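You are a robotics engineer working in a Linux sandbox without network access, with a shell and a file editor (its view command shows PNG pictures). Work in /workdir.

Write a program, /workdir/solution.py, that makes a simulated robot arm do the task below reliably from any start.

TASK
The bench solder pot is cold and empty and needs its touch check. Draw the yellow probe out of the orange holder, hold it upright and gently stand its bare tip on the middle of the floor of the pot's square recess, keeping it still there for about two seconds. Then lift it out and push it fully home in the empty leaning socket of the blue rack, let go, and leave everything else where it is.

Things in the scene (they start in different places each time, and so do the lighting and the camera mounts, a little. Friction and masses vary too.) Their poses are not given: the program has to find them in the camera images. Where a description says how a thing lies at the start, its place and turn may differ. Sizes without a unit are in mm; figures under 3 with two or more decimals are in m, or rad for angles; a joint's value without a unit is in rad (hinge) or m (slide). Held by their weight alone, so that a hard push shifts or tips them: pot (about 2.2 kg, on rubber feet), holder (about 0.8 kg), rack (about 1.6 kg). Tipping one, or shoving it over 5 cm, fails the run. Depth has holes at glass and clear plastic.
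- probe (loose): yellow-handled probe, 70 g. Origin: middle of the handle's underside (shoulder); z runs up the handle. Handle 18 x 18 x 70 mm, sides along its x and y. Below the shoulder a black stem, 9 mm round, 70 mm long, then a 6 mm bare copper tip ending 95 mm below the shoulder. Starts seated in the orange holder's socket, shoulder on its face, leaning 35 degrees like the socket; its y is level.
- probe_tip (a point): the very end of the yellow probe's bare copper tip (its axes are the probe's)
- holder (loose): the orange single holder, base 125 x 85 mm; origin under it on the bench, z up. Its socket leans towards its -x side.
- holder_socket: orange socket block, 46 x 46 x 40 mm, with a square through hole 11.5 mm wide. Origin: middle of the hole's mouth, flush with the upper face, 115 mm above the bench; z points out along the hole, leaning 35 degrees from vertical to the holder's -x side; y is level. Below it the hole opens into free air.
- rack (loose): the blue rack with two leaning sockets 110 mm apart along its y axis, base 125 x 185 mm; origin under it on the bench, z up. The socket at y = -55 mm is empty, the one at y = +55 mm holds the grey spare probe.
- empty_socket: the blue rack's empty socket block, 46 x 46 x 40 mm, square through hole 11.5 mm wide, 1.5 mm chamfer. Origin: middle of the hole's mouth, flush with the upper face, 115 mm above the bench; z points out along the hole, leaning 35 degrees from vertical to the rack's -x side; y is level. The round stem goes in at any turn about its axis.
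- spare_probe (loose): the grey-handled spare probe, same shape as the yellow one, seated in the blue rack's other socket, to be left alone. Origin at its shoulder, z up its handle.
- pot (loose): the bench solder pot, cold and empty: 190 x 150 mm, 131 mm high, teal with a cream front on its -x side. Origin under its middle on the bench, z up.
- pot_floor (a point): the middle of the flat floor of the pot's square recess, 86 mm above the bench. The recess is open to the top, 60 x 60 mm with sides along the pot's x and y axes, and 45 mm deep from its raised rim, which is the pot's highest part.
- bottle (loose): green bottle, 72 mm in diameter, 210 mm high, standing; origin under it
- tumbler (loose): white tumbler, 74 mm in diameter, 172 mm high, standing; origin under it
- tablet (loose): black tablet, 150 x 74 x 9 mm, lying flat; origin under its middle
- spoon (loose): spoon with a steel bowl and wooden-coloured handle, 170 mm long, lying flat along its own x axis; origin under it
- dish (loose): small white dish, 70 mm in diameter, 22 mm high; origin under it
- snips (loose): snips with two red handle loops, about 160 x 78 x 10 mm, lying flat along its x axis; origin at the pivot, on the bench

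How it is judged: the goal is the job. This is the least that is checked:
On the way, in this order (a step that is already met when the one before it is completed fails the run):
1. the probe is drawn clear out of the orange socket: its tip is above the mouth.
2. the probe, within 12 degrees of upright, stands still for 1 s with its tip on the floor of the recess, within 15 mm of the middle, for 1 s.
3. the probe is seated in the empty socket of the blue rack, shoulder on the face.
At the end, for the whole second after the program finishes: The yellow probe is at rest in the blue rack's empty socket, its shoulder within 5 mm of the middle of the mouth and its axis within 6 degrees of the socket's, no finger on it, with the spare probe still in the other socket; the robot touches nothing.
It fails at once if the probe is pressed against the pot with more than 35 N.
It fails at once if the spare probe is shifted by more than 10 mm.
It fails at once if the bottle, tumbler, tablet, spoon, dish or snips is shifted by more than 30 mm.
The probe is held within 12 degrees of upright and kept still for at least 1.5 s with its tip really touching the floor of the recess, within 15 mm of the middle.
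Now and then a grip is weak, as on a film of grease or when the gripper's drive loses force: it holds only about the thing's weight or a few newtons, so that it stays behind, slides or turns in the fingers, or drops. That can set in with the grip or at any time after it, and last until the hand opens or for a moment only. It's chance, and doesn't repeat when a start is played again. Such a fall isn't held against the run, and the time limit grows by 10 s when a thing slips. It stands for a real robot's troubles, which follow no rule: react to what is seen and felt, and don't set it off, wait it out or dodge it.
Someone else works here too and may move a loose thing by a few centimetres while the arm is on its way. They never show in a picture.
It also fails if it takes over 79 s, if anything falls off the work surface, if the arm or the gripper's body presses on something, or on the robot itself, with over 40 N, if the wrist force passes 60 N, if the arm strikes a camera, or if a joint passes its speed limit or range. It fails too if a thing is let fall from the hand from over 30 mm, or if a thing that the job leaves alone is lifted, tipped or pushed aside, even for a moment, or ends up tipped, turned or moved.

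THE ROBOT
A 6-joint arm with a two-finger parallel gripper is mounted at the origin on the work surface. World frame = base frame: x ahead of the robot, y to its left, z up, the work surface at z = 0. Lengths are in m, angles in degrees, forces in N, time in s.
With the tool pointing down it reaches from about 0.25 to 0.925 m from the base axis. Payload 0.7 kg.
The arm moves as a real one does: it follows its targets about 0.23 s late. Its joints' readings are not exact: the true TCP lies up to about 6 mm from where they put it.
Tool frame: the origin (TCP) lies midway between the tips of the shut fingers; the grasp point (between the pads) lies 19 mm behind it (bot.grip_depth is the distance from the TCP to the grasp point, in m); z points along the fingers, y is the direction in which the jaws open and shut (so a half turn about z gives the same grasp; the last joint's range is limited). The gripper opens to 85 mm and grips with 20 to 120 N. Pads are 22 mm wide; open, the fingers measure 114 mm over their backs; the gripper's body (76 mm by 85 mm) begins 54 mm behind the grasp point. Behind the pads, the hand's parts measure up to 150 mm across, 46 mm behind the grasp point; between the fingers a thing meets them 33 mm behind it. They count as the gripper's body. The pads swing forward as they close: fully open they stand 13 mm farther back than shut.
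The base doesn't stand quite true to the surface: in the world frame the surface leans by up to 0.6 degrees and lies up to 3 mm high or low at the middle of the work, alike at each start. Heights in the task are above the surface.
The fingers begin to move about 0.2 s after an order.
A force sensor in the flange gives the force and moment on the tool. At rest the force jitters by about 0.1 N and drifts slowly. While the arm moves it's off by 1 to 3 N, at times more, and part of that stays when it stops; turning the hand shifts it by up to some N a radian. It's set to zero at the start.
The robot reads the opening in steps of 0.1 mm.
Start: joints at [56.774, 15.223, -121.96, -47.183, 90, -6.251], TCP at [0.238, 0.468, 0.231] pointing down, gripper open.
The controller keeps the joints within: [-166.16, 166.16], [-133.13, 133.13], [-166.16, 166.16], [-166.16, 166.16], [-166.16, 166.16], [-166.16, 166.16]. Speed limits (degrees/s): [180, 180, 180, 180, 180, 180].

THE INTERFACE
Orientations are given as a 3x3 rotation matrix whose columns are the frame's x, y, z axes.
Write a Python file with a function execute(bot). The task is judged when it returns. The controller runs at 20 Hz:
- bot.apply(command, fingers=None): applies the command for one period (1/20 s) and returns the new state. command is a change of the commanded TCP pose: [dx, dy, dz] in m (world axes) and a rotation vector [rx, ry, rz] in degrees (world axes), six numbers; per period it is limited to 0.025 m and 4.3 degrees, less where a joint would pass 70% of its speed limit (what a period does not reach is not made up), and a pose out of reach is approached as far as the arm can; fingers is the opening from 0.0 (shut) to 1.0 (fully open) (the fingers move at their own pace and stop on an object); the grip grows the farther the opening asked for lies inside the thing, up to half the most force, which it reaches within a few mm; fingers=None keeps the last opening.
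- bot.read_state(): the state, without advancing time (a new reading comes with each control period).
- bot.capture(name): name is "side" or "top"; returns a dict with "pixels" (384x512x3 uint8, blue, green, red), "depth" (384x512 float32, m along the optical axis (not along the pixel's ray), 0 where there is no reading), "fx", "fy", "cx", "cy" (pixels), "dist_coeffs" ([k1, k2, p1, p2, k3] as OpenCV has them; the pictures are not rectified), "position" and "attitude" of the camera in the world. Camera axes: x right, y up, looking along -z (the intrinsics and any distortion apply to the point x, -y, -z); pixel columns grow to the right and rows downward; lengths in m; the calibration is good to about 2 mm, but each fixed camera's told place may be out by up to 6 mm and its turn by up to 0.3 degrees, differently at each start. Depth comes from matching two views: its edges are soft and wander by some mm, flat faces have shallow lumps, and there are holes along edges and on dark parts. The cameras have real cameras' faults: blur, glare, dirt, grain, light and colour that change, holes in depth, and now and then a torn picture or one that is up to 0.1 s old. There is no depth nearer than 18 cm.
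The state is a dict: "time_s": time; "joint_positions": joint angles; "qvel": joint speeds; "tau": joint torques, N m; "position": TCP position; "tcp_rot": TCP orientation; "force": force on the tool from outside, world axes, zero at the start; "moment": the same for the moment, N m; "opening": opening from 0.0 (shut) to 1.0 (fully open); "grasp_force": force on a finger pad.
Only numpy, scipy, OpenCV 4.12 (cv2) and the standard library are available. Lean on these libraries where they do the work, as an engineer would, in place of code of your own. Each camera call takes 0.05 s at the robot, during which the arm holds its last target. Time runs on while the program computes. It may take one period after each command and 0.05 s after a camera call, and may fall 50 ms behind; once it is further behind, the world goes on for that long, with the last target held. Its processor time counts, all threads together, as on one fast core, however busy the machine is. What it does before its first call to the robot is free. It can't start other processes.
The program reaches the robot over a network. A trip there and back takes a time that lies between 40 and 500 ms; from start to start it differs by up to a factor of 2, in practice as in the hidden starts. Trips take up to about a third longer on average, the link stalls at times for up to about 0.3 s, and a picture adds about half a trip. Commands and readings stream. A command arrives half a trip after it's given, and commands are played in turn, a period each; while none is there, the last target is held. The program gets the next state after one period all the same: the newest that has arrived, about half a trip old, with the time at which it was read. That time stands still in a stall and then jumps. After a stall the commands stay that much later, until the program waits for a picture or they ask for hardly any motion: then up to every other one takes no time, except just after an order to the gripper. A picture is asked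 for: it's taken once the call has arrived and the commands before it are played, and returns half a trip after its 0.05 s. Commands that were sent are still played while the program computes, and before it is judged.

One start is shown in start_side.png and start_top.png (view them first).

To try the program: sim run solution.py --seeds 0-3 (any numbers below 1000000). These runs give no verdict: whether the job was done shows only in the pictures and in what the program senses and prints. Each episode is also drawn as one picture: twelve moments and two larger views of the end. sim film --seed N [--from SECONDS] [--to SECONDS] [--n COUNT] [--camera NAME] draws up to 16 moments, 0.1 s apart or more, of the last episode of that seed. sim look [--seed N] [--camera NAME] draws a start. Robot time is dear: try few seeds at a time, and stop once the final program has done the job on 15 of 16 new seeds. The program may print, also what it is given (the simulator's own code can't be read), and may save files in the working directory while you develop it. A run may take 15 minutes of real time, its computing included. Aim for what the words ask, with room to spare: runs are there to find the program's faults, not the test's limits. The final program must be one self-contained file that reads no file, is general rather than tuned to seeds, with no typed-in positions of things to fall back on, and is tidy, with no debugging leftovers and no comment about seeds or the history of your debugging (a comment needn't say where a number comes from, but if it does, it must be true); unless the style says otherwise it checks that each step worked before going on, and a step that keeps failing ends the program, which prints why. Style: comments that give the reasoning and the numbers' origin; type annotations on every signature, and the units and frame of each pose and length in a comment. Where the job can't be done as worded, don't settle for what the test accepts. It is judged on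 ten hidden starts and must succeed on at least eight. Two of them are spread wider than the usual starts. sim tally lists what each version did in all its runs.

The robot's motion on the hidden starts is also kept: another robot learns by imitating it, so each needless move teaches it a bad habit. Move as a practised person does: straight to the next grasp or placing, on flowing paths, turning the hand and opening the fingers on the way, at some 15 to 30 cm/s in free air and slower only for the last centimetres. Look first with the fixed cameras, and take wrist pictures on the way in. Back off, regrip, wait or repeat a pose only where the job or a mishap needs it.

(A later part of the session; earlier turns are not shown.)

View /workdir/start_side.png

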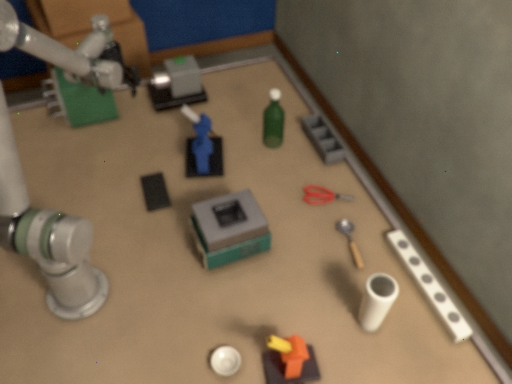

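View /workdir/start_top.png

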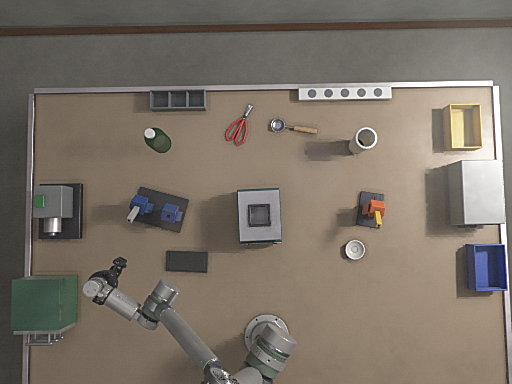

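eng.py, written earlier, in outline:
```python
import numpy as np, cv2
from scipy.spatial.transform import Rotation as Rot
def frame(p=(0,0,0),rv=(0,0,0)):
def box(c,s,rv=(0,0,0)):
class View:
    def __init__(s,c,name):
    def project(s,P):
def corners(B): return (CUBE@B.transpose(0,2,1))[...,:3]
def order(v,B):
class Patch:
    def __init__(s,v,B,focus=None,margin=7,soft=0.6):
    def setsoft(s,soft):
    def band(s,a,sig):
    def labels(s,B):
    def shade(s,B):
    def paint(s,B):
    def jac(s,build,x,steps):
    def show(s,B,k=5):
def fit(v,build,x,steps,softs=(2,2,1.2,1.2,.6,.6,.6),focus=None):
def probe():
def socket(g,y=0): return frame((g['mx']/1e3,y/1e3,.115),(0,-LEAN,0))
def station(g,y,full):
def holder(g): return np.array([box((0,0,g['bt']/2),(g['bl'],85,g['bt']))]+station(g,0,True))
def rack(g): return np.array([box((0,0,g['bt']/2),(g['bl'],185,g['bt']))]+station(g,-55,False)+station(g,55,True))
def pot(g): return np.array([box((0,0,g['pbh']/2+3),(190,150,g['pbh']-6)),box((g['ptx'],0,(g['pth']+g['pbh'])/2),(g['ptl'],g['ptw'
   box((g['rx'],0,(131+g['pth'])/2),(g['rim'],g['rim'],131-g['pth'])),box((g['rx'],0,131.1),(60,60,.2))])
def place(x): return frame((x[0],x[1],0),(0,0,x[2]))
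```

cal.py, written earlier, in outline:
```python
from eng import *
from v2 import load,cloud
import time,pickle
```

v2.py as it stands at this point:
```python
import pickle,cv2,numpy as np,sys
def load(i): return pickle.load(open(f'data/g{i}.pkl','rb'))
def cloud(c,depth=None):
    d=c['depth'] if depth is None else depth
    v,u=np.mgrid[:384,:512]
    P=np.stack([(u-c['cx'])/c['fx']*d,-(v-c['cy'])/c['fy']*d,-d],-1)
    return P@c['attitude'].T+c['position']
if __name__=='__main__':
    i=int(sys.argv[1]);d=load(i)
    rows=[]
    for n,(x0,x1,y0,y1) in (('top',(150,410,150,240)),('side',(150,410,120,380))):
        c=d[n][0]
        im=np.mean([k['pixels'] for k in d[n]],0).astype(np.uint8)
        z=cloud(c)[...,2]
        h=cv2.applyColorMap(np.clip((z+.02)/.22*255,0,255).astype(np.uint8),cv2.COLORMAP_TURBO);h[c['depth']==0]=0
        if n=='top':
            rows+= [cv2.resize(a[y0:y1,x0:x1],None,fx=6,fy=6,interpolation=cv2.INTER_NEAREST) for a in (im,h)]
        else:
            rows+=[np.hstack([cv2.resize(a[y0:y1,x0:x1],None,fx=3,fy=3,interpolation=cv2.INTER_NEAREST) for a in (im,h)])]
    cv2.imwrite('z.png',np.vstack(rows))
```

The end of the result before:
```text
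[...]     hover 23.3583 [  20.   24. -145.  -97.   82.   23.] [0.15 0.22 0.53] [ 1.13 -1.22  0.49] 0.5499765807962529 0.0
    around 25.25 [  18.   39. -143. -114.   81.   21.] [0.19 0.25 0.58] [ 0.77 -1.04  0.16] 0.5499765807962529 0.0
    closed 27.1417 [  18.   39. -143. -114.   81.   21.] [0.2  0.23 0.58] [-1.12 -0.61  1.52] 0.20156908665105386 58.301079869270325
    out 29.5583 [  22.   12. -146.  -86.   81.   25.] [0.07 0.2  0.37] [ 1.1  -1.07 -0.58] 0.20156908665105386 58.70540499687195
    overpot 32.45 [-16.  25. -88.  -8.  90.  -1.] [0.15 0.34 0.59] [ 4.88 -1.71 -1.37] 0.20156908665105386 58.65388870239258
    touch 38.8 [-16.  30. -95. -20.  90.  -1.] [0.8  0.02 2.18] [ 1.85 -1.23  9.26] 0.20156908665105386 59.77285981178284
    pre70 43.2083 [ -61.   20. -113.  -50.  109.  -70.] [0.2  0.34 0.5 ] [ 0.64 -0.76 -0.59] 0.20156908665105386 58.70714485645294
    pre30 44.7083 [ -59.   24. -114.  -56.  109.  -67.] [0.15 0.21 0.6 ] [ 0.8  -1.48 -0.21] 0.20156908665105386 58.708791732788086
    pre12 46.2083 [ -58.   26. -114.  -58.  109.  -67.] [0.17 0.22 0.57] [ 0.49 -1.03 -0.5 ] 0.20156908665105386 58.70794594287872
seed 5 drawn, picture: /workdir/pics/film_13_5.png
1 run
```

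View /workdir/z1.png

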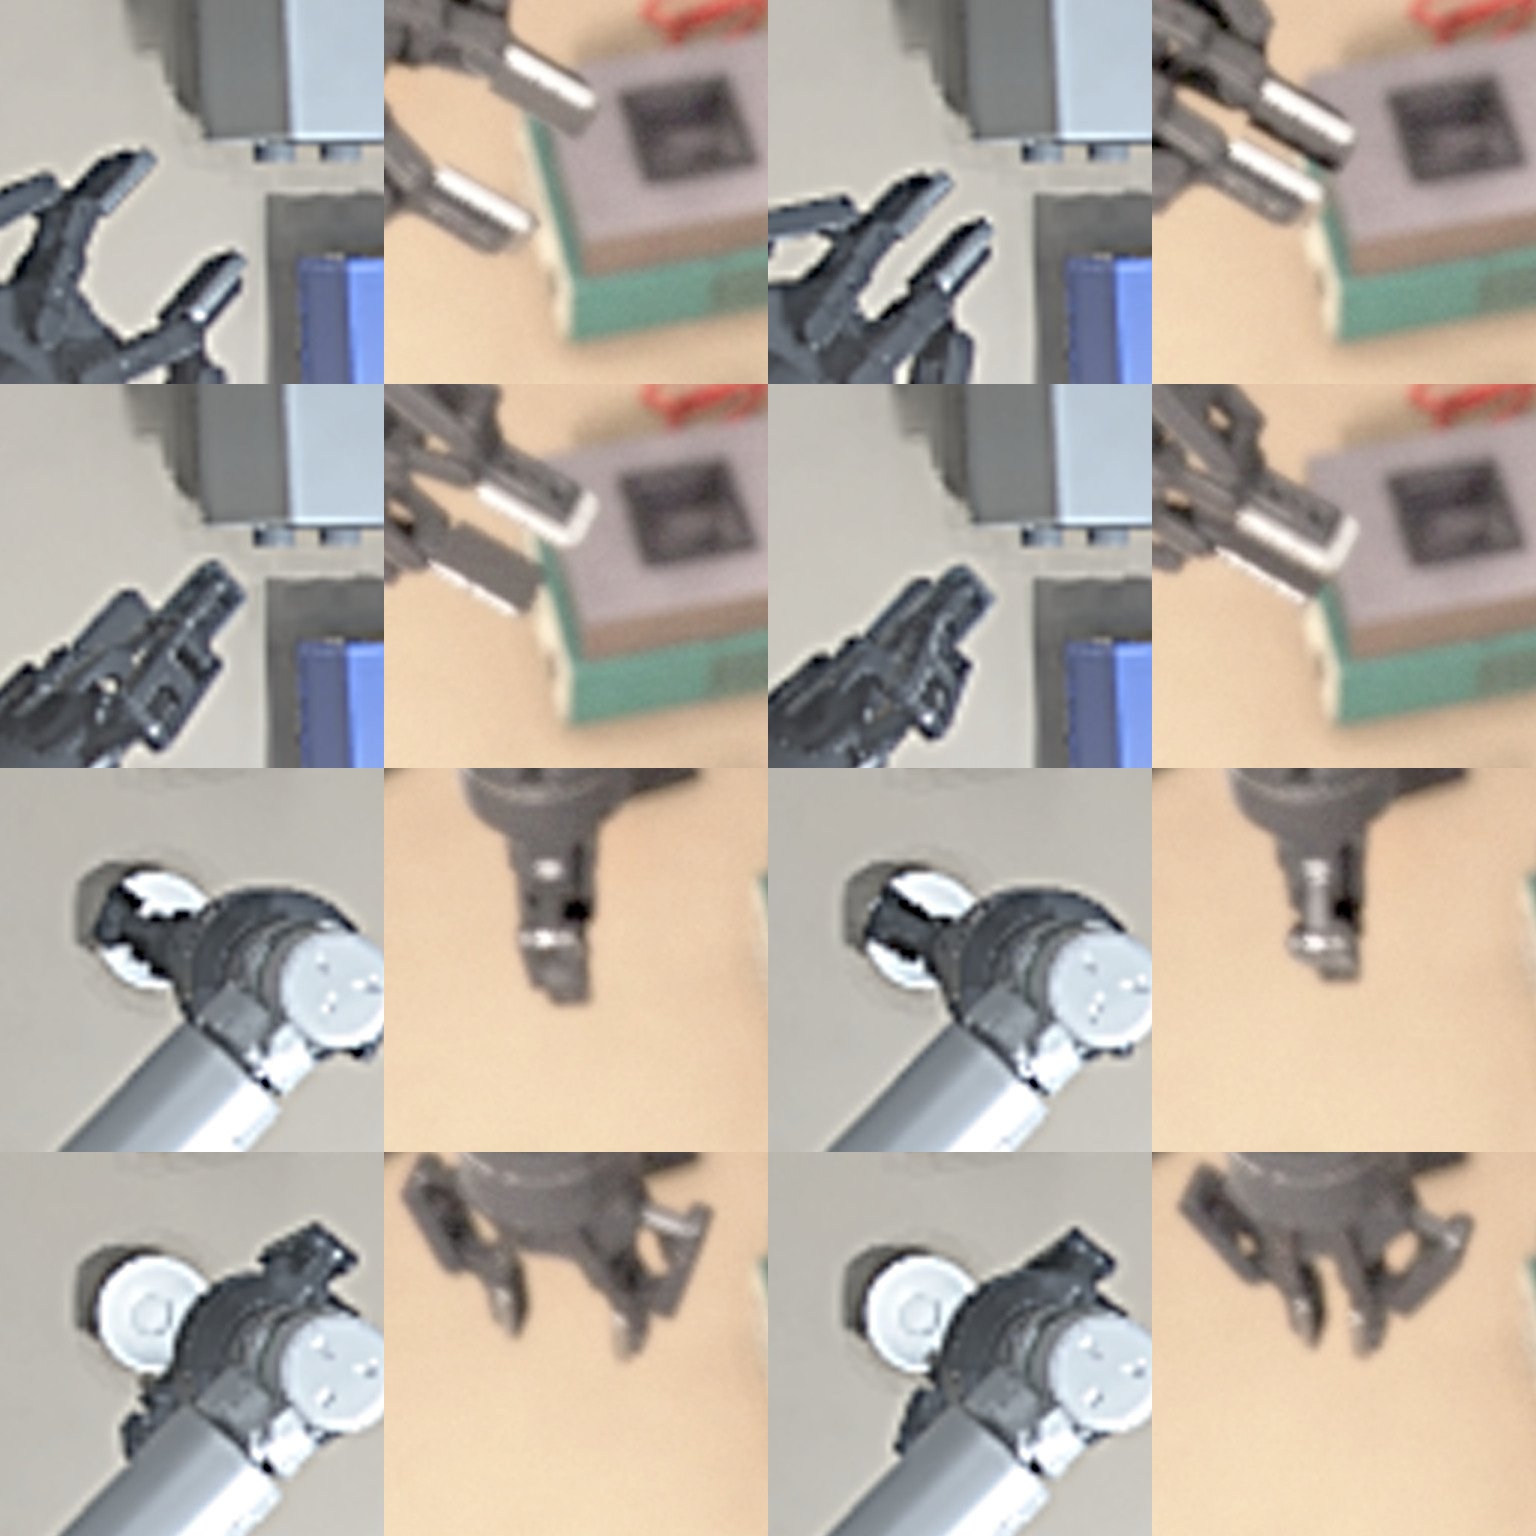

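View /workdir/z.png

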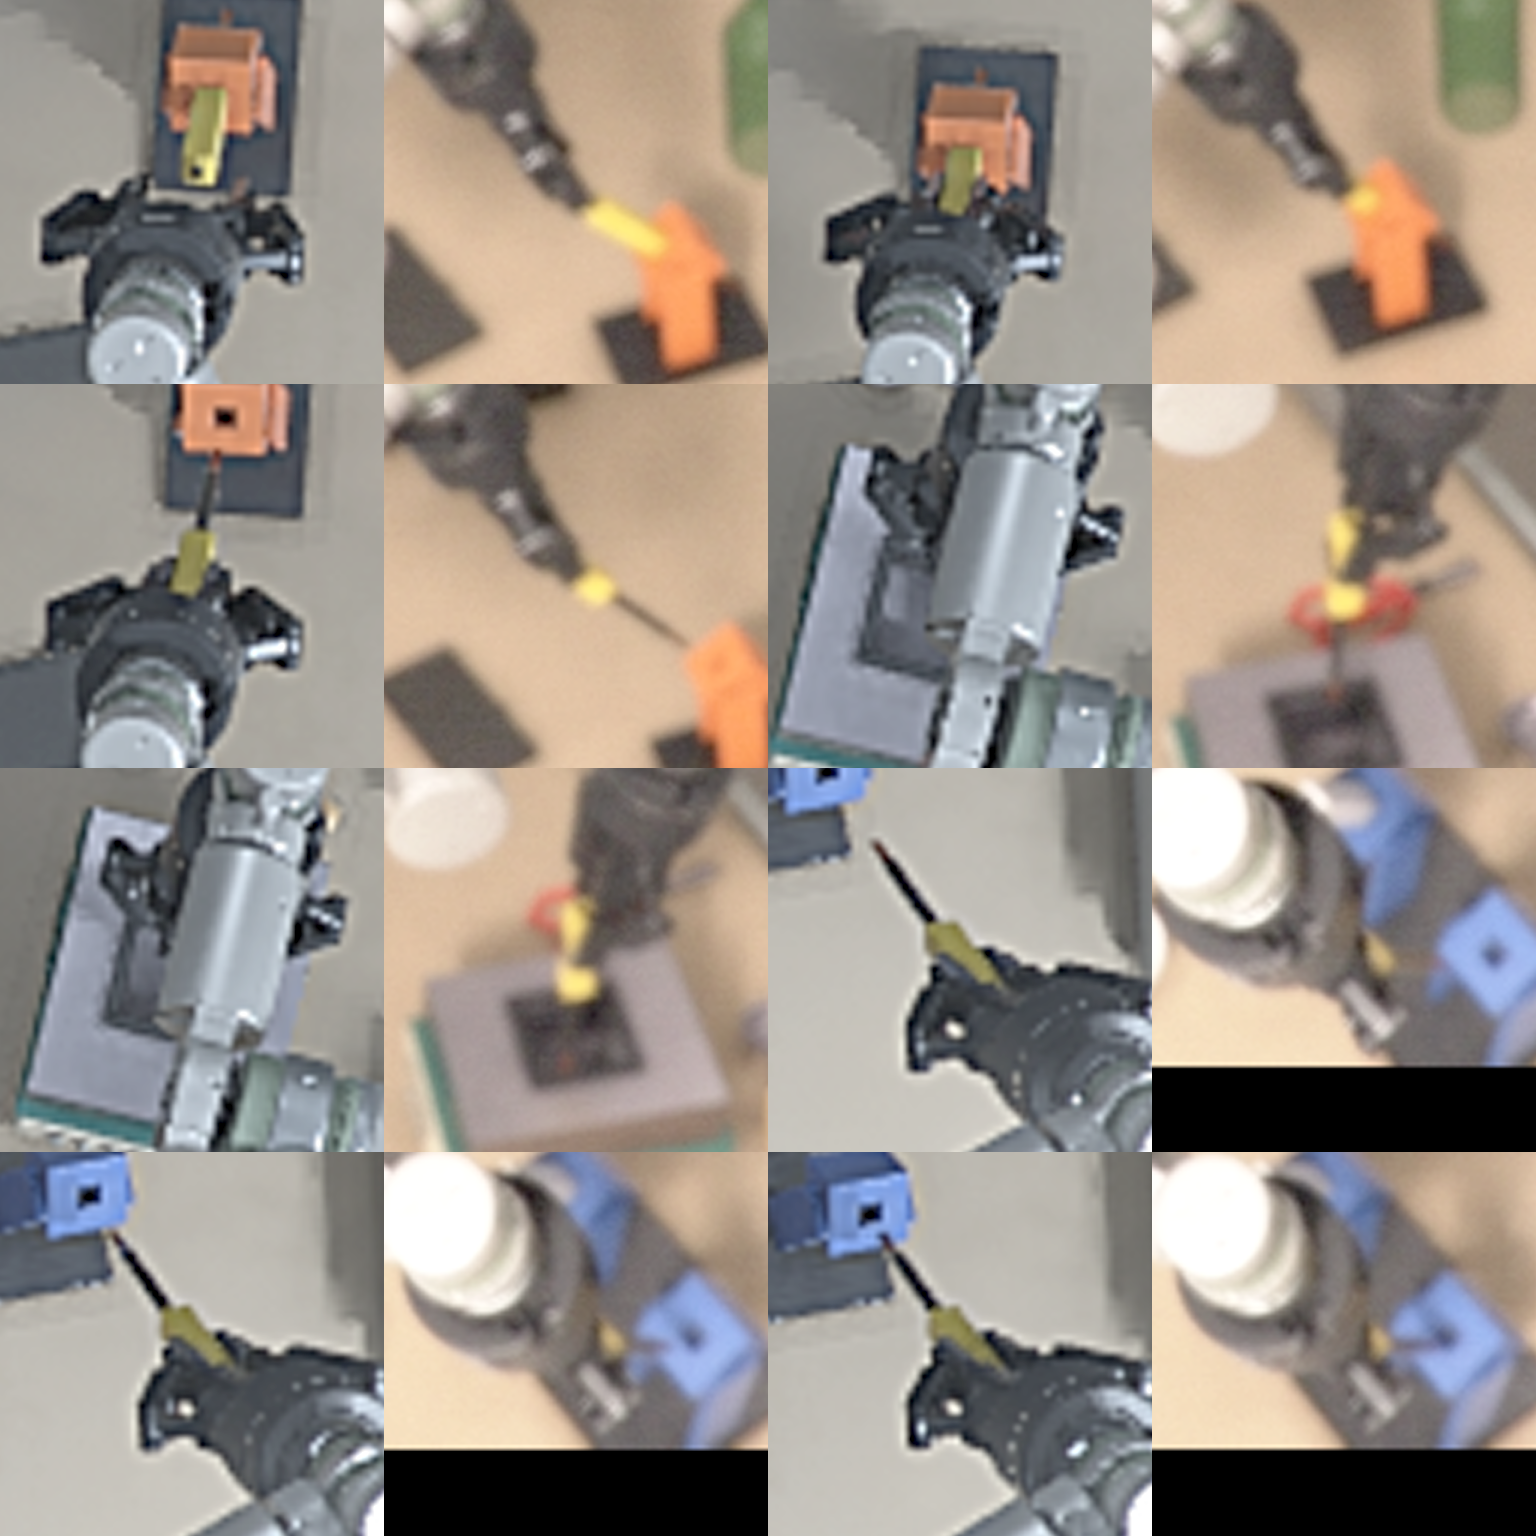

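```bash
cd /workdir; cat > p1.py <<'E'
from __future__ import annotations

from dataclasses import dataclass
from typing import Any, Callable, Iterable, Sequence

import cv2
import numpy as np
from scipy.interpolate import PchipInterpolator
from scipy.spatial.transform import Rotation

cv2.setNumThreads(1)  # all threads' time is charged, and the pictures are small

Array = np.ndarray
MM = 1e-3


# ---------------------------------------------------------------- geometry

def frame(place: Sequence[float] = (0, 0, 0), turn: Sequence[float] = (0, 0, 0)) -> Array:
    """4x4 pose from a place (m) and a rotation vector (rad), both in the parent frame."""
    pose = np.eye(4)
    pose[:3, :3] = cv2.Rodrigues(np.array(turn, float))[0]
    pose[:3, 3] = place
    return pose


def shifted(pose: Array, offset: Array) -> Array:
    """The pose moved by an offset (m) along its parent frame's axes."""
    return frame(offset) @ pose


def on_bench(spot: Array) -> Array:
    """World pose of a standing thing from its spot: x, y (m) and yaw (rad)."""
    return frame((spot[0], spot[1], 0), (0, 0, spot[2]))


# ---------------------------------------------------------------- models

BOX, ROD = 0, 1


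@dataclass
class Model:
    """Convex solids. Each matrix maps the cube [-1, 1]^3 (a rod: the cylinder in it) into the model's frame, in m."""
    shapes: Array
    kinds: Array
    paints: Array  # solids with the same paint > 0 share one colour; with 0 each face has its own

    def at(self, pose: Array) -> Model:
        return Model(pose @ self.shapes, self.kinds, self.paints)

    def __add__(self, other: Model) -> Model:
        return Model(np.concatenate([self.shapes, other.shapes]), np.r_[self.kinds, other.kinds],
                     np.r_[self.paints, other.paints])

    def corners(self) -> Array:
        return (CUBE @ self.shapes.transpose(0, 2, 1))[..., :3]


def solid(middle: Sequence[float], size: Sequence[float], kind: int = BOX, paint: int = 0, roll: float = 0.0) -> Model:
    """One solid; its middle and size are in mm in the model's frame, and it is rolled (rad) about x."""
    shape = frame(np.array(middle) * MM, (roll, 0, 0)) @ np.diag([*np.array(size) * MM / 2, 1])
    return Model(shape[None], np.array([kind]), np.array([paint]))


def join(parts: Iterable[Model]) -> Model:
    first, *rest = parts
    return sum(rest, first)


CUBE = np.array([[x, y, z, 1] for x in (-1, 1) for y in (-1, 1) for z in (-1, 1)], float)
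FACES = np.array([[[0, 1, 3, 2], [4, 5, 7, 6]], [[0, 1, 5, 4], [2, 3, 7, 6]], [[0, 2, 6, 4], [1, 3, 7, 5]]])
RINGS = np.array([[np.cos(a), np.sin(a), z, 1] for z in (-1, 1) for a in np.arange(16) * np.pi / 8])
BACKGROUND, IGNORED, HAND_PAINT, STEM_PAINT, TIP_PAINT, HANDLE_PAINT, FIRST_FACE = 0, 1, 2, 3, 4, 5, 6


# ---------------------------------------------------------------- render and compare

FINE = 4  # samples per pixel and axis when drawing
BLUR = {"top": 0.45, "side": 1.3}


class View:
    """One picture with its pinhole camera (the told distortion is under 0.1 pixel, so it is left out)."""

    def __init__(self, name: str, shot: dict[str, Any], correction: Array | None = None) -> None:
        self.name, self.shot = name, shot
        self.pixels = shot["pixels"]
        self.place = np.array(shot["position"]) + (0 if correction is None else correction)  # m, world
        self.axes = np.array(shot["attitude"])
        self.focal = np.array([shot["fx"], -shot["fy"]])
        self.centre = np.array([shot["cx"], shot["cy"]])

    def project(self, points: Array) -> Array:
        """Pixels (column, row) of world points (m)."""
        local = (points - self.place) @ self.axes
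        return self.centre + self.focal * local[..., :2] / -local[..., 2:]

    def rays(self, pixels: Array) -> Array:
        """World directions through pixels (column, row), scaled to 1 m of depth."""
        flat = (pixels - self.centre) / self.focal
        return np.concatenate([flat, -np.ones_like(flat[..., :1])], -1) @ self.axes.T

    def at_height(self, pixels: Array, height: float) -> Array:
        """World points (m) where the pixels' rays meet a level plane."""
        rays = self.rays(pixels)
        return self.place + rays * (height - self.place[2]) / rays[..., 2:]


def back_to_front(view: View, model: Model) -> list[int]:
    """Drawing order: of two solids, the one on the camera's side of the face that parts them comes later."""
    corners, count = model.corners(), len(model.kinds)
    normals = model.shapes[:, :3, :3] / np.linalg.norm(model.shapes[:, :3, :3], axis=1, keepdims=True)
    normals = np.concatenate([normals, -normals], 2)
    reach = corners[None] @ normals[:, None]  # [solid i, solid j, j's corner, i's face]
    own = reach[range(count), range(count)].max(1)
    gaps = reach.min(2) - own[:, None]
    outside = np.take_along_axis(view.place @ normals > own, gaps.argmax(2), 1)
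    hides = np.where(gaps.max(2) >= gaps.max(2).T, outside, ~outside.T)  # j hides i
    outline = view.project(corners)
    low, high = outline.min(1), outline.max(1)
    hides &= ((low[:, None] < high[None]) & (high[:, None] > low[None])).all(2)
    np.fill_diagonal(hides, False)
    left, order = list(range(count)), []
    while left:
        order.append(left.pop(int(hides[np.ix_(left, left)].sum(0).argmin())))
    return order


class Patch:
    """A window of one picture, compared with drawings of a model.

    The faces' colours are solved for by least squares, so the light does not matter. Both
    sides are band-passed, and pixels that fit badly (shadows, glare, clutter) are weighted down.
    """

    def __init__(self, view: View, model: Model, focus: Model, margin: int = 7) -> None:
        outline = view.project(focus.corners()).reshape(-1, 2)
        size = np.array(view.pixels.shape[1::-1])
        self.low = np.clip(np.floor(outline.min(0)) - margin, 0, size - 12).astype(int)
        high = np.clip(np.ceil(outline.max(0)) + margin, self.low + 12, size).astype(int)
        self.view, self.order = view, back_to_front(view, model)
        self.width, self.height = high - self.low
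        self.seen = view.pixels[self.low[1]:high[1], self.low[0]:high[0]].astype(np.float32)
        self.cells = np.arange(self.height * FINE)[:, None] // FINE * self.width + np.arange(self.width * FINE) // FINE
        self.soften(1.0)

    def soften(self, softness: float) -> None:
        """Set the extra blur (pixels): much of it widens the capture range, little sharpens the result."""
        self.softness, self.blur = softness, float(np.hypot(softness, BLUR[self.view.name]))
        self.target = self.band_pass(self.seen, softness)
        self.weights = np.ones(self.width * self.height, np.float32)

    def band_pass(self, image: Array, sigma: float) -> Array:
        image = cv2.GaussianBlur(image, (0, 0), sigma, borderType=cv2.BORDER_REPLICATE)
        span = 2 * round(3 + 1.5 * self.softness) + 1
        image = image - 0.9 * cv2.blur(image, (span, span), borderType=cv2.BORDER_REPLICATE)
        return image.reshape(self.width * self.height, -1)

    def labels(self, model: Model) -> Array:
        """The model drawn FINE times enlarged, as one number per face or paint."""
        def to_canvas(points: Array) -> Array:  # in OpenCV's fixed point, 4 bits
            pixels = self.view.project((points @ model.shapes.transpose(0, 2, 1))[..., :3])
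            return np.rint(((pixels - self.low + 0.5) * FINE - 0.5) * 16).astype(np.int32)

        corners, rings = to_canvas(CUBE), to_canvas(RINGS)
        eyes = np.linalg.inv(model.shapes) @ np.append(self.view.place, 1)
        canvas = np.zeros((self.height * FINE, self.width * FINE), np.uint8)
        for i in self.order:
            if model.paints[i]:
                hull = cv2.convexHull(rings[i] if model.kinds[i] == ROD else corners[i])
                cv2.fillConvexPoly(canvas, hull, int(model.paints[i]), cv2.LINE_8, 4)
                continue
            for axis in np.flatnonzero(abs(eyes[i, :3]) > 1):
                face = corners[i, FACES[axis, int(eyes[i, axis] > 0)]]
                cv2.fillConvexPoly(canvas, face, int(FIRST_FACE + 3 * i + axis), cv2.LINE_8, 4)
        return canvas

    def compare(self, model: Model) -> None:
        """Solve for the colours with the model where it is, and update residuals and weights."""
        canvas = self.labels(model)
        used = np.flatnonzero(cv2.calcHist([canvas], [0], None, [256], [0, 256]))
        slot = np.zeros(256, int)
        slot[used] = range(len(used))
        cover = np.bincount((self.cells * len(used) + slot[canvas]).ravel(), minlength=len(self.target) * len(used))
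        cover = cover.astype(np.float32).reshape(-1, len(used)) / FINE ** 2
        self.cover = dict(zip(used, cover.T))
        self.valid = np.ones(len(cover), np.float32)
        if IGNORED in self.cover:
            hidden = (self.cover[IGNORED] > 0).astype(np.uint8).reshape(self.height, self.width)
            self.valid -= cv2.dilate(hidden, np.ones((5, 5))).ravel()
        self.basis = self.band_pass(cover.reshape(self.height, self.width, -1), self.blur)
        means = cover.T @ self.seen.reshape(-1, 3) / cover.sum(0)[:, None]
        for _ in range(2):
            colours = self.solve_colours(self.target, means)
            self.residual = self.target - self.basis @ colours
            errors = (self.residual ** 2).sum(1)
            self.noise = max(4 * float(np.median(errors)), 12.0)
            self.weights = self.valid / (1 + errors / self.noise)
        self.colours = np.zeros((256, 1, 3), np.float32) + colours[0]
        self.colours[used, 0] = colours

    def solve_colours(self, target: Array, fallback: Array | float) -> Array:
        """Weighted least squares, pulled weakly to a fallback so that slivers of faces stay determined."""
        weighted = self.basis * self.weights[:, None]
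        pull = 0.05 * np.eye(self.basis.shape[1], dtype=np.float32)
        return np.linalg.solve(weighted.T @ self.basis + pull, weighted.T @ target + 0.05 * fallback)

    def paint(self, model: Model) -> Array:
        image = cv2.LUT(cv2.merge([self.labels(model)] * 3), self.colours)
        return cv2.resize(image, (self.width, self.height), interpolation=cv2.INTER_AREA)

    def differentiate(self, pairs: list[tuple[Model, Model]]) -> None:
        """Change of the drawing per step of each unknown, less what new colours could explain."""
        slopes = np.hstack([self.band_pass(self.paint(up) - self.paint(down), self.blur) / 2 for up, down in pairs])
        slopes -= self.basis @ self.solve_colours(slopes, 0.0)
        self.slopes = slopes.reshape(len(slopes), -1, 3).transpose(0, 2, 1).reshape(-1, len(pairs))

    def normal_equations(self) -> tuple[Array, Array]:
        # Blur makes neighbouring pixels share their errors: about 4 pi blur^2 of them count as one.
        weighted = self.slopes * np.repeat(self.weights, 3)[:, None] / (self.noise * 4 * np.pi * self.blur ** 2)
        return weighted.T @ self.slopes, weighted.T @ self.residual.ravel()
E
cat > calh.py <<'E'
import p1,pickle,sys
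from p1 import *
from eng import mosaic
def show(s,B,k=4):
    a=cv2.resize(s.seen,None,fx=k,fy=k,interpolation=cv2.INTER_CUBIC)
    r=cv2.resize(s.residual.reshape(s.height,s.width,3)*s.valid.reshape(s.height,s.width,1)*3+128,None,fx=k,fy=k,interpolation=cv2.INTER_CUBIC)
    l=cv2.resize(s.labels(B),a.shape[1::-1],interpolation=cv2.INTER_NEAREST);e=cv2.morphologyEx(l,cv2.MORPH_GRADIENT,np.ones((2,2)))>0
    o=255*(a.clip(0,255)/255)**.7;o[e]=o[e]*.4+np.array([0,150,0])
    return np.clip(np.hstack([o,r]),0,255).astype(np.uint8)
g=dict(pt=7,pl=37,ft=6,fe=-8,fx=16,Ay=13,Az=-100,By=9,Bz=-44,Cy=27,Cz=-50,Dy=60,Dz=-82,kDy=.2,kDz=-.4,Ey=30,Ez=-105,t1=11,x1=36,t2=12,x2=24,t3=13,x3=30,t4=10,x4=18,R=42,bz=-105,mx=40,my=70,mz=-85)
def bar(a,b,t,x):
    a,b=np.array(a),np.array(b);d=b-a
    return solid((0,*(a+b)/2),(x,np.hypot(*d)+t*.6,t),paint=HAND_PAINT,roll=np.arctan2(d[1],d[0]))
def hand(g,o):
    w=o*42.5;zt=np.sqrt(57.5**2-(w-5.7)**2)-57.2
    B=(w+g['By'],zt+g['Bz']);C=(w+g['Cy'],zt+g['Cz']);D=(g['Dy']+g['kDy']*(w-23),g['Dz']+g['kDz']*(w-23))
    f=join([solid((0,w+g['pt']/2,zt-g['pl']/2),(22,g['pt'],g['pl']),paint=HAND_PAINT),solid((0,w+g['pt']+g['ft']/2,zt+(g['fe']-42)/2),(g['fx'],g['ft'],42+g['fe']),paint=HAND_PAINT),
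      bar((g['Ay'],g['Az']),B,g['t1'],g['x1']),bar(B,C,g['t2'],g['x2']),bar(C,D,g['t3'],g['x3']),bar(D,(g['Ey'],g['Ez']),g['t4'],g['x4'])])
    return f+f.at(frame(turn=(0,0,np.pi)))+solid((0,0,(g['mz']-115)/2),(g['mx'],g['my'],g['mz']+115),paint=HAND_PAINT)+solid((0,0,(g['bz']-150)/2),(2*g['R'],2*g['R'],150+g['bz']),ROD,HAND_PAINT)+solid((0,0,-200),(86,86,100),ROD,IGNORED)
if __name__=='__main__':
    items=[]
    for fn,tags in (('f514',['a0','b0','a1','b1','a2','b2','a3','b3','hover','pre70']),('e514',['free0','free1','free2','free3','free4','free5','hover','pre70']),('e549',['free0','free1','free2','free3','free4','free5','hover','pre70'])):
        X,shots,log=pickle.load(open(f'data/{fn}.pkl','rb'))
        for tag,t,s,st in shots:
            if tag in tags:
                T=frame(st['position']);T[:3,:3]=st['tcp_rot']
                for n,c in(('top',t),('side',s)):
                    if n=='side' and tag in('free0','pre70') or n=='top' and tag in ('a2','b2','a3','b3','free4'):continue
                    items.append([fn+tag,View(n,c),T,st['opening'],np.zeros(2)])
    keys=list(g);sc=np.array([.06 if k[0]=='k' else 1.2 for k in keys]);g0=np.array([g[k] for k in keys],float);z=g0.copy()
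    focus=solid((0,0,-60),(44,140,120))
    for it in range(22):
        Hs=0;gs=0;sol=[];cache={}
        for I in items:
            _,v,T,o,d=I
            W=lambda d:shifted(T,v.axes[:,:2]@d)
            if round(o,2) not in cache: cache[round(o,2)]=(hand(dict(zip(keys,z)),o),[(hand(dict(zip(keys,z+e)),o),hand(dict(zip(keys,z-e)),o)) for e in np.diag(sc)])
            h,prs=cache[round(o,2)]
            p=Patch(v,h.at(W(d)),focus.at(W(d)));p.soften(2.5 if it<6 else 1.5 if it<12 else .7);p.compare(h.at(W(d)))
            prs=[(a.at(W(d)),b.at(W(d))) for a,b in prs] if it>2 else []
            p.differentiate([(h.at(W(d+e)),h.at(W(d-e))) for e in np.eye(2)*.0015]+prs)
            H,b=p.normal_equations();K=np.linalg.inv(H[:2,:2])
            Hs=Hs+H[2:,2:]-H[2:,:2]@K@H[:2,2:];gs=gs+b[2:]-H[2:,:2]@K@b[:2];sol.append((I,K,b[:2],H[:2,2:],p,h.at(W(d))))
        dz=np.zeros(0)
        if it>2:
            dz=np.clip(1.5*np.linalg.solve(Hs+.15*np.eye(len(keys)),gs-.03*(z-g0)/sc),-2,2);z+=dz*sc
        for I,K,b,C,_,_ in sol:I[4]=I[4]+K@(1.5*b-C@dz)*.0015
    print({k:round(float(a),2) for k,a in zip(keys,z)})
    for I in items:print(I[0],I[1].name,(I[4]*1e3).round(1))
    cv2.imwrite('z.png',mosaic([show(s[4],s[5],3) for s in sol[:30]],3))
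E
time OMP_NUM_THREADS=1 python3 calh.py
```

View /workdir/z.png

```text
{'pt': 5.52, 'pl': 25.89, 'ft': 6.77, 'fe': -0.46, 'fx': 14.82, 'Ay': 8.25, 'Az': -96.36, 'By': 8.33, 'Bz': -37.52, 'Cy': 25.69, 'Cz': -44.23, 'Dy': 60.72, 'Dz': -92.12, 'kDy': 0.23, 'kDz': -0.5, 'Ey': 30.19, 'Ez': -99.35, 't1': 10.03, 'x1': 25.4, 't2': 10.04, 'x2': 13.39, 't3': 10.65, 'x3': 24.34, 't4': 11.44, 'x4': 8.4, 'R': 36.33, 'bz': -120.72, 'mx': 27.73, 'my': 66.6, 'mz': -73.14}
f514a0 top [-6.3 -8.1]
f514a0 side [-9.1  6.2]
f514b0 top [-6.2 -8.4]
f514b0 side [-9.   5.9]
f514a1 top [-5.8 -8.4]
f514a1 side [-9.9  6.7]
f514b1 top [-6.3 -8.7]
f514b1 side [-9.6  6.6]
f514a2 side [-3.1  7. ]
f514b2 side [-2.9  7. ]
f514a3 side [-1.9  6.6]
f514b3 side [-1.9  6.3]
f514hover top [-1.3 -2.5]
f514hover side [-6.3 10. ]
f514pre70 top [ 2.3 -6.1]
e514free0 top [-2.5 -2.4]
e514free1 top [-2.4 -4.7]
e514free1 side [-6.7  6. ]
e514free2 top [ 1.1 -5.6]
e514free2 side [-6.2  3.5]
e514free3 top [ 0.8 -7.2]
e514free3 side [-5.8  2.7]
e514free4 side [-1.6  7.8]
e514free5 top [-2.6 -2.3]
e514free5 side [-5.4  9.2]
e514hover top [-1.4 -3.3]
e514hover side [-6.8  8. ]
e514pre70 top [ 2.3 -7.8]
e549free0 top [ 0.5 -4.7]
e549free1 top [ 0.8 -4.5]
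e549free1 side [-10.6   6.4]
e549free2 top [ 3.2 -5.5]
e549free2 side [-8.1  3. ]
e549free3 top [ 4.5 -4.5]
e549free3 side [ 14.8 -16.6]
e549free4 side [  4.  -21.1]
e549free5 top [ 0.2 -2.9]
e549free5 side [-8.5  8.5]
e549hover top [ 1.  -4.5]
e549hover side [-11.2   6.2]
e549pre70 top [ 3.5 -4.9]

real	0m30.283s
user	0m29.671s
sys	0m0.491s
```

```text
read_image /workdir/z.png failed: ret.returncode=1, ret.stderr=b'convert: the picture is 2592x4440 pixels; each side may be at most 4096\n'
```

```bash
cd /workdir; python3 -c "
import cv2;a=cv2.imread('z.png');cv2.imwrite('z.png',cv2.resize(a[:3108],None,fx=.7,fy=.7,interpolation=cv2.INTER_AREA))"
```

View /workdir/z.png

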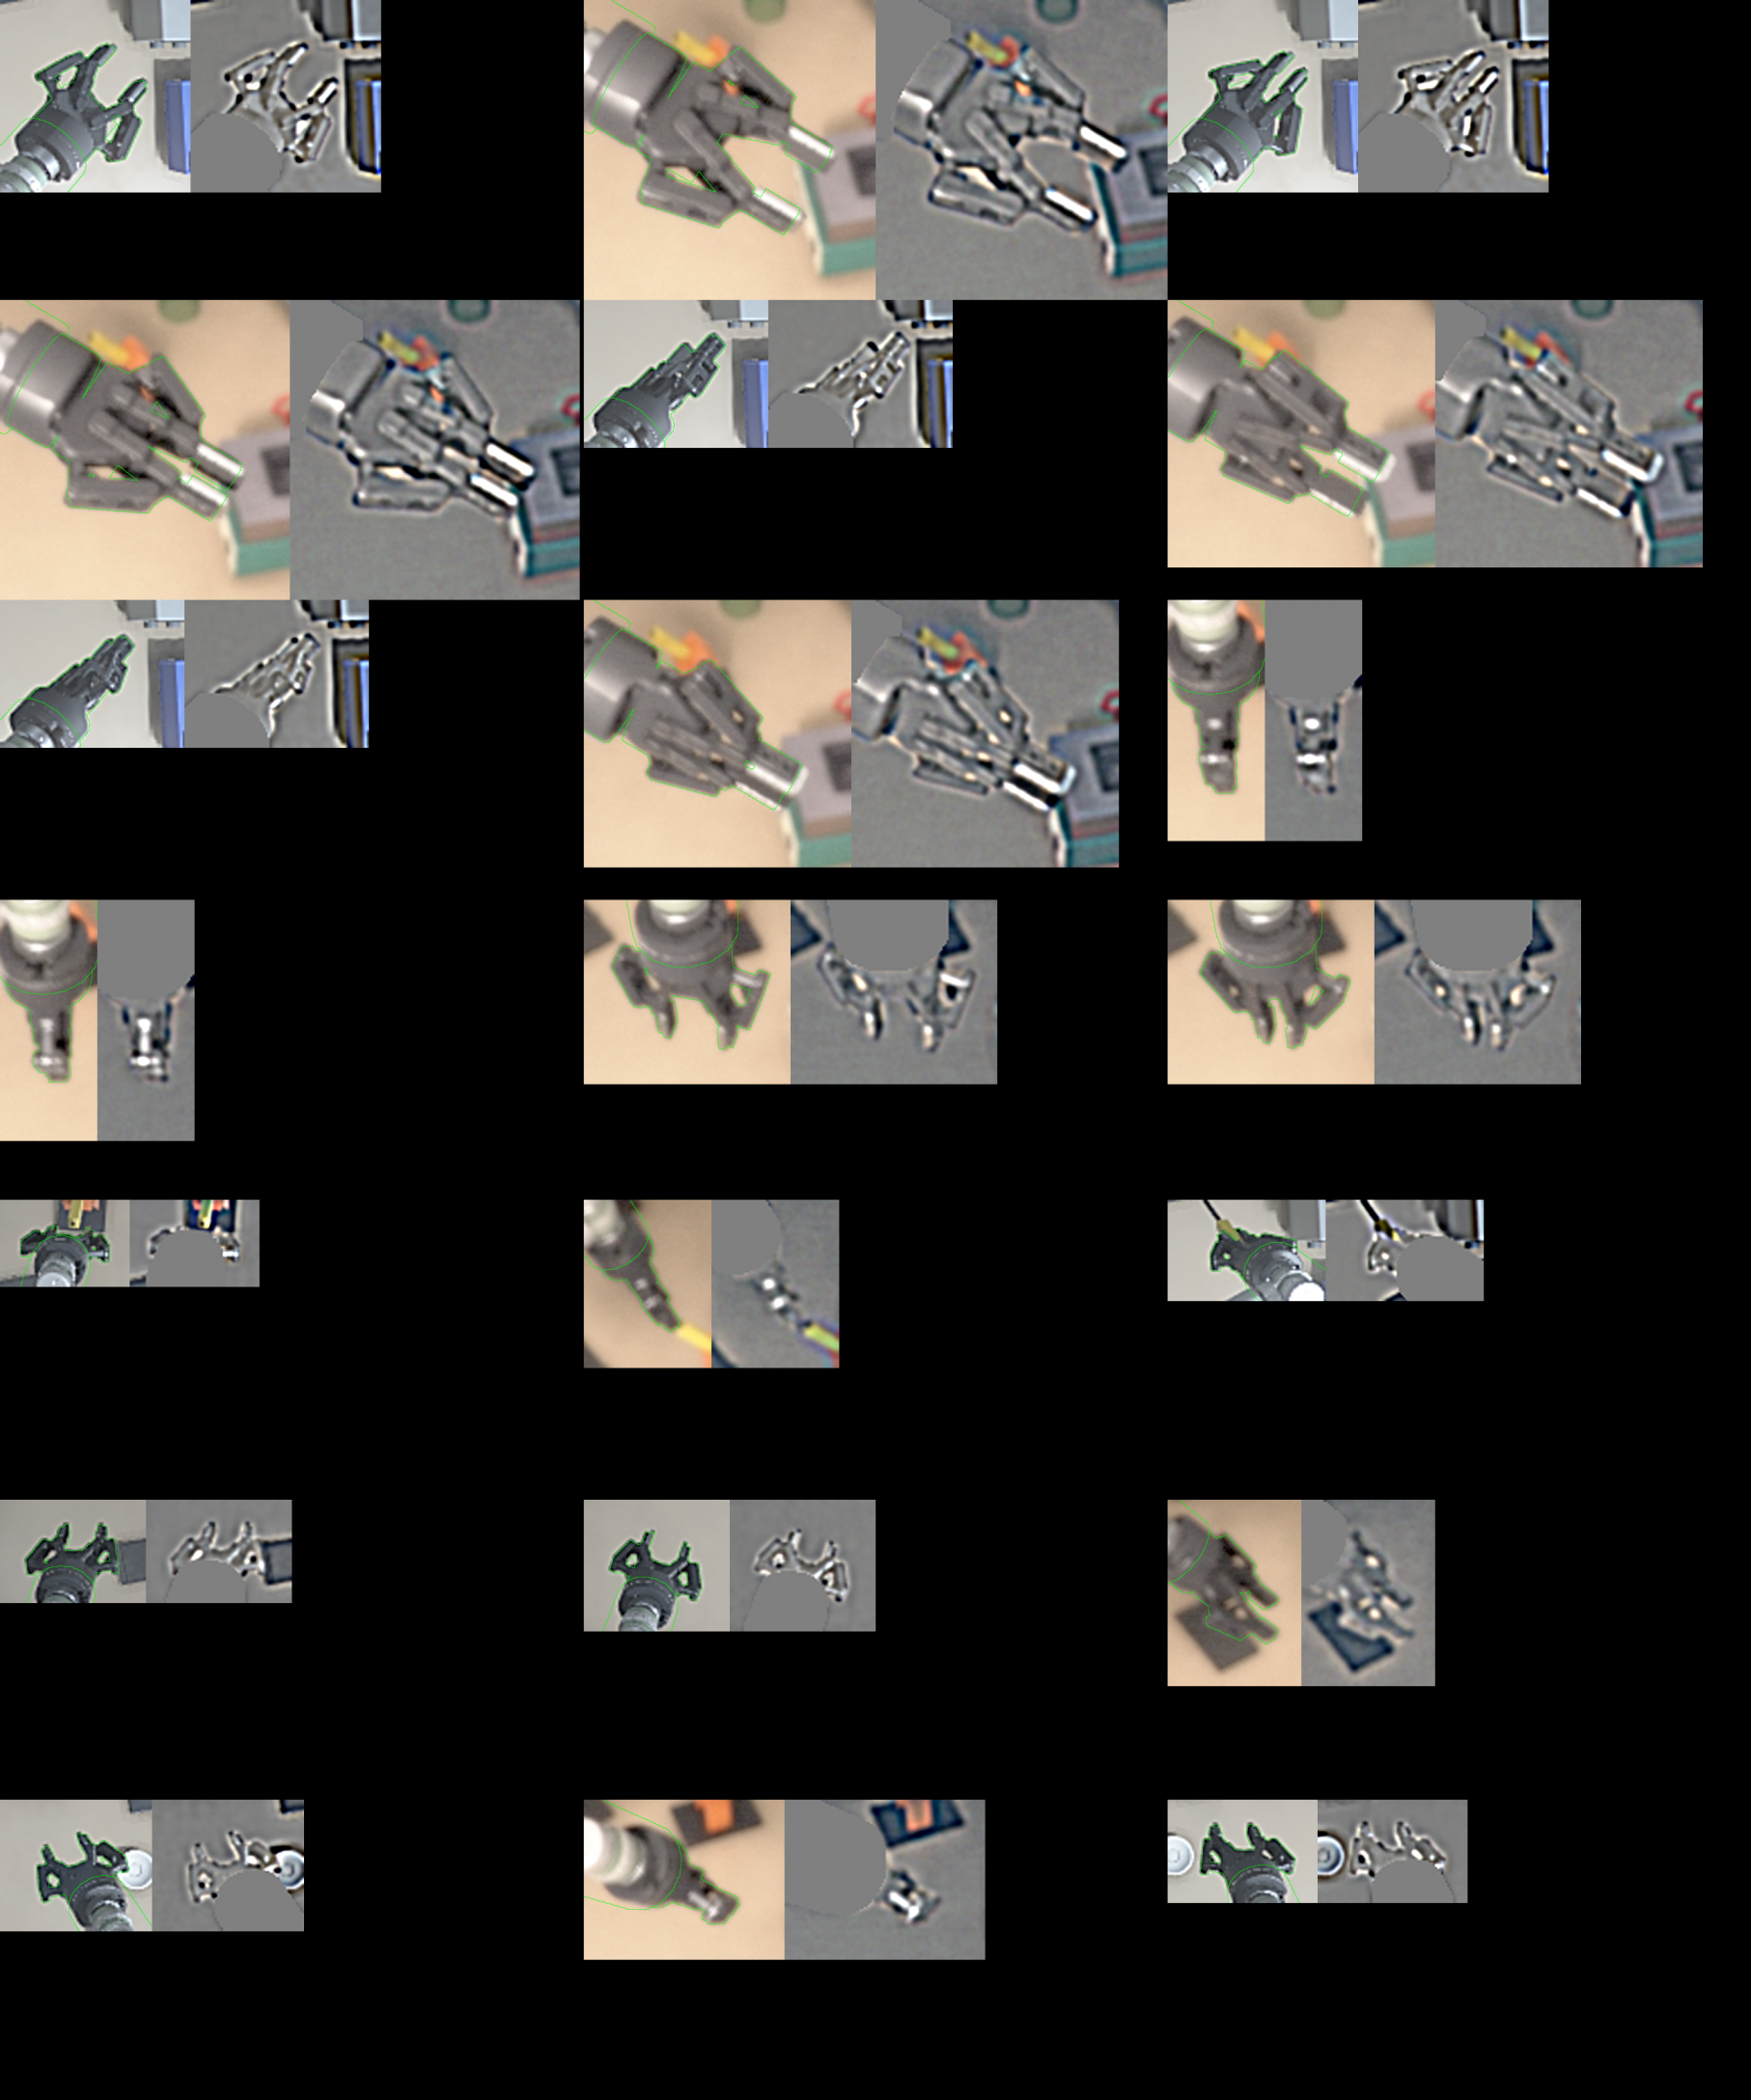

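```bash
cd /workdir; cat > calb.py <<'E'
import p1,pickle
from p1 import *
import eng
g,items=pickle.load(open('cal.pkl','rb'))
from cal import mods
from v2 import load
D=[load(i) for i in range(10)]
for n,blurs in(('side',(1.2,1.4,1.6,1.8,2.)),('top',(.05,.3,.5))):
  for gam in (1,1.5,2.2):
    row=[]
    for b in blurs:
        p1.BLUR[n]=b;tot=[]
        for i,k,nn,v,x in items:
            if nn!=n or k=='pot' or (i==3 and k=='rack'):continue
            c=dict(D[i][n][0]);c['pixels']=140*(c['pixels']/140.)**gam
            B=eng.place(x)@mods[k](g);m=Model(B,np.zeros(len(B),int),np.zeros(len(B),int))
            p=Patch(View(n,c),m,m,3);p.soften(.6);p.compare(m);tot.append(np.abs(p.residual).mean()/np.abs(p.target-p.target.mean(0)).mean())
        row.append(np.mean(tot))
    print(n,gam,np.round(row,3))
E
OMP_NUM_THREADS=1 python3 calb.py
cat >> calh.py <<'E'
    pickle.dump([(I[0],I[1].name,I[1].place,I[1].axes,I[2],I[4]) for I in items],open('off.pkl','wb'))
E
OMP_NUM_THREADS=1 python3 calh.py >/dev/null
cat > ba.py <<'E'
import pickle
from p1 import *
from scipy.optimize import least_squares
O=pickle.load(open('off.pkl','rb'))
Q={}
for fn in('f514','e514','e549'):
    for tag,t,s,st in pickle.load(open(f'data/{fn}.pkl','rb'))[1]:Q[fn+tag]=np.radians(st['joint_positions'])
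p=[0.2548,0.4607,0.3438,0.0572,0.1672,-0.2158]
def fk(q):return frame((0,0,p[0]),(0,0,q[0]))@frame(turn=(0,q[1],0))@frame((0,0,p[1]),(0,-q[2],0))@frame((0,0,p[2]),(0,q[3],0))@frame((0,p[3],p[4]),(0,0,q[4]))@frame((0,p[5],0),(0,-q[5],0))
def res(z):
    r=[]
    for tag,n,pl,ax,T,d in O:
        k=int(tag[1:4]=='549');e=z[1+18*k:19+18*k];ce=e[:6] if n=='top' else e[6:12]
        X=T[:3,3]-.05*T[:3,2]
        a=(X+ax[:,:2]@d-pl)@ax
        Y=X+z[0]*1e-3*T[:3,2]+(fk(Q[tag]+e[12:]*.002)-fk(Q[tag]))[:3,3]
        b=(Y-pl-ce[:3]*.003)@(frame(turn=ce[3:]*.0025)[:3,:3]@ax)
        r+=list((a[:2]/a[2]-b[:2]/b[2])*a[2]*1e3/.7)
    return np.r_[r,z[1:]]
r=least_squares(res,np.zeros(37),loss='cauchy',f_scale=2);print(r.x[0],r.x[1:].reshape(2,-1).round(1),(r.fun[:-36]*.7).round(1))
E
python3 ba.py
```

```text
side 1 [0.442 0.426 0.42  0.423 0.434]
side 1.5 [0.446 0.43  0.424 0.427 0.438]
side 2.2 [0.481 0.468 0.462 0.464 0.472]
top 1 [0.458 0.461 0.471]
top 1.5 [0.463 0.466 0.476]
top 2.2 [0.478 0.481 0.491]
-7.548123337695817 [[ 0.1 -0.3  0.8 -0.2 -0.1  1.7  0.4  0.2 -0.6 -0.8  0.2 -0.4 -0.7 -1.2
   0.1 -0.7 -0.2 -0. ]
 [ 0.1  0.4 -0.1  0.4 -0.   0.   0.5  0.4 -0.3 -1.1 -0.4 -1.1  0.4 -0.3
  -0.  -0.2  0.1  0. ]] [ -0.2   0.3   0.1  -0.   -0.    0.    0.3  -0.4   0.3  -0.   -0.7   0.5
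  -0.2  -0.3  -0.4   0.4  -0.4   0.2  -0.2   0.2   0.8  -0.2   0.8  -0.5
   0.1  -0.7  -1.1   1.4   0.   -0.2   0.    0.5   0.1   0.    0.8  -1.2
  -0.4   0.2  -0.6  -0.1  -0.1   0.   -0.   -0.5   0.5   0.3   0.1  -0.3
   0.   -0.3   0.1   0.4   0.    0.4   0.1  -0.1   0.2   0.5   0.4   0.3
   0.1  -0.1  -1.3  -0.9  -0.   -0.4   0.5   0.2  22.4 -19.8   8.7 -28.1
   0.3  -0.6   0.3   0.   -1.5  -0.1  -1.3   0.6   0.2   0.3]
```

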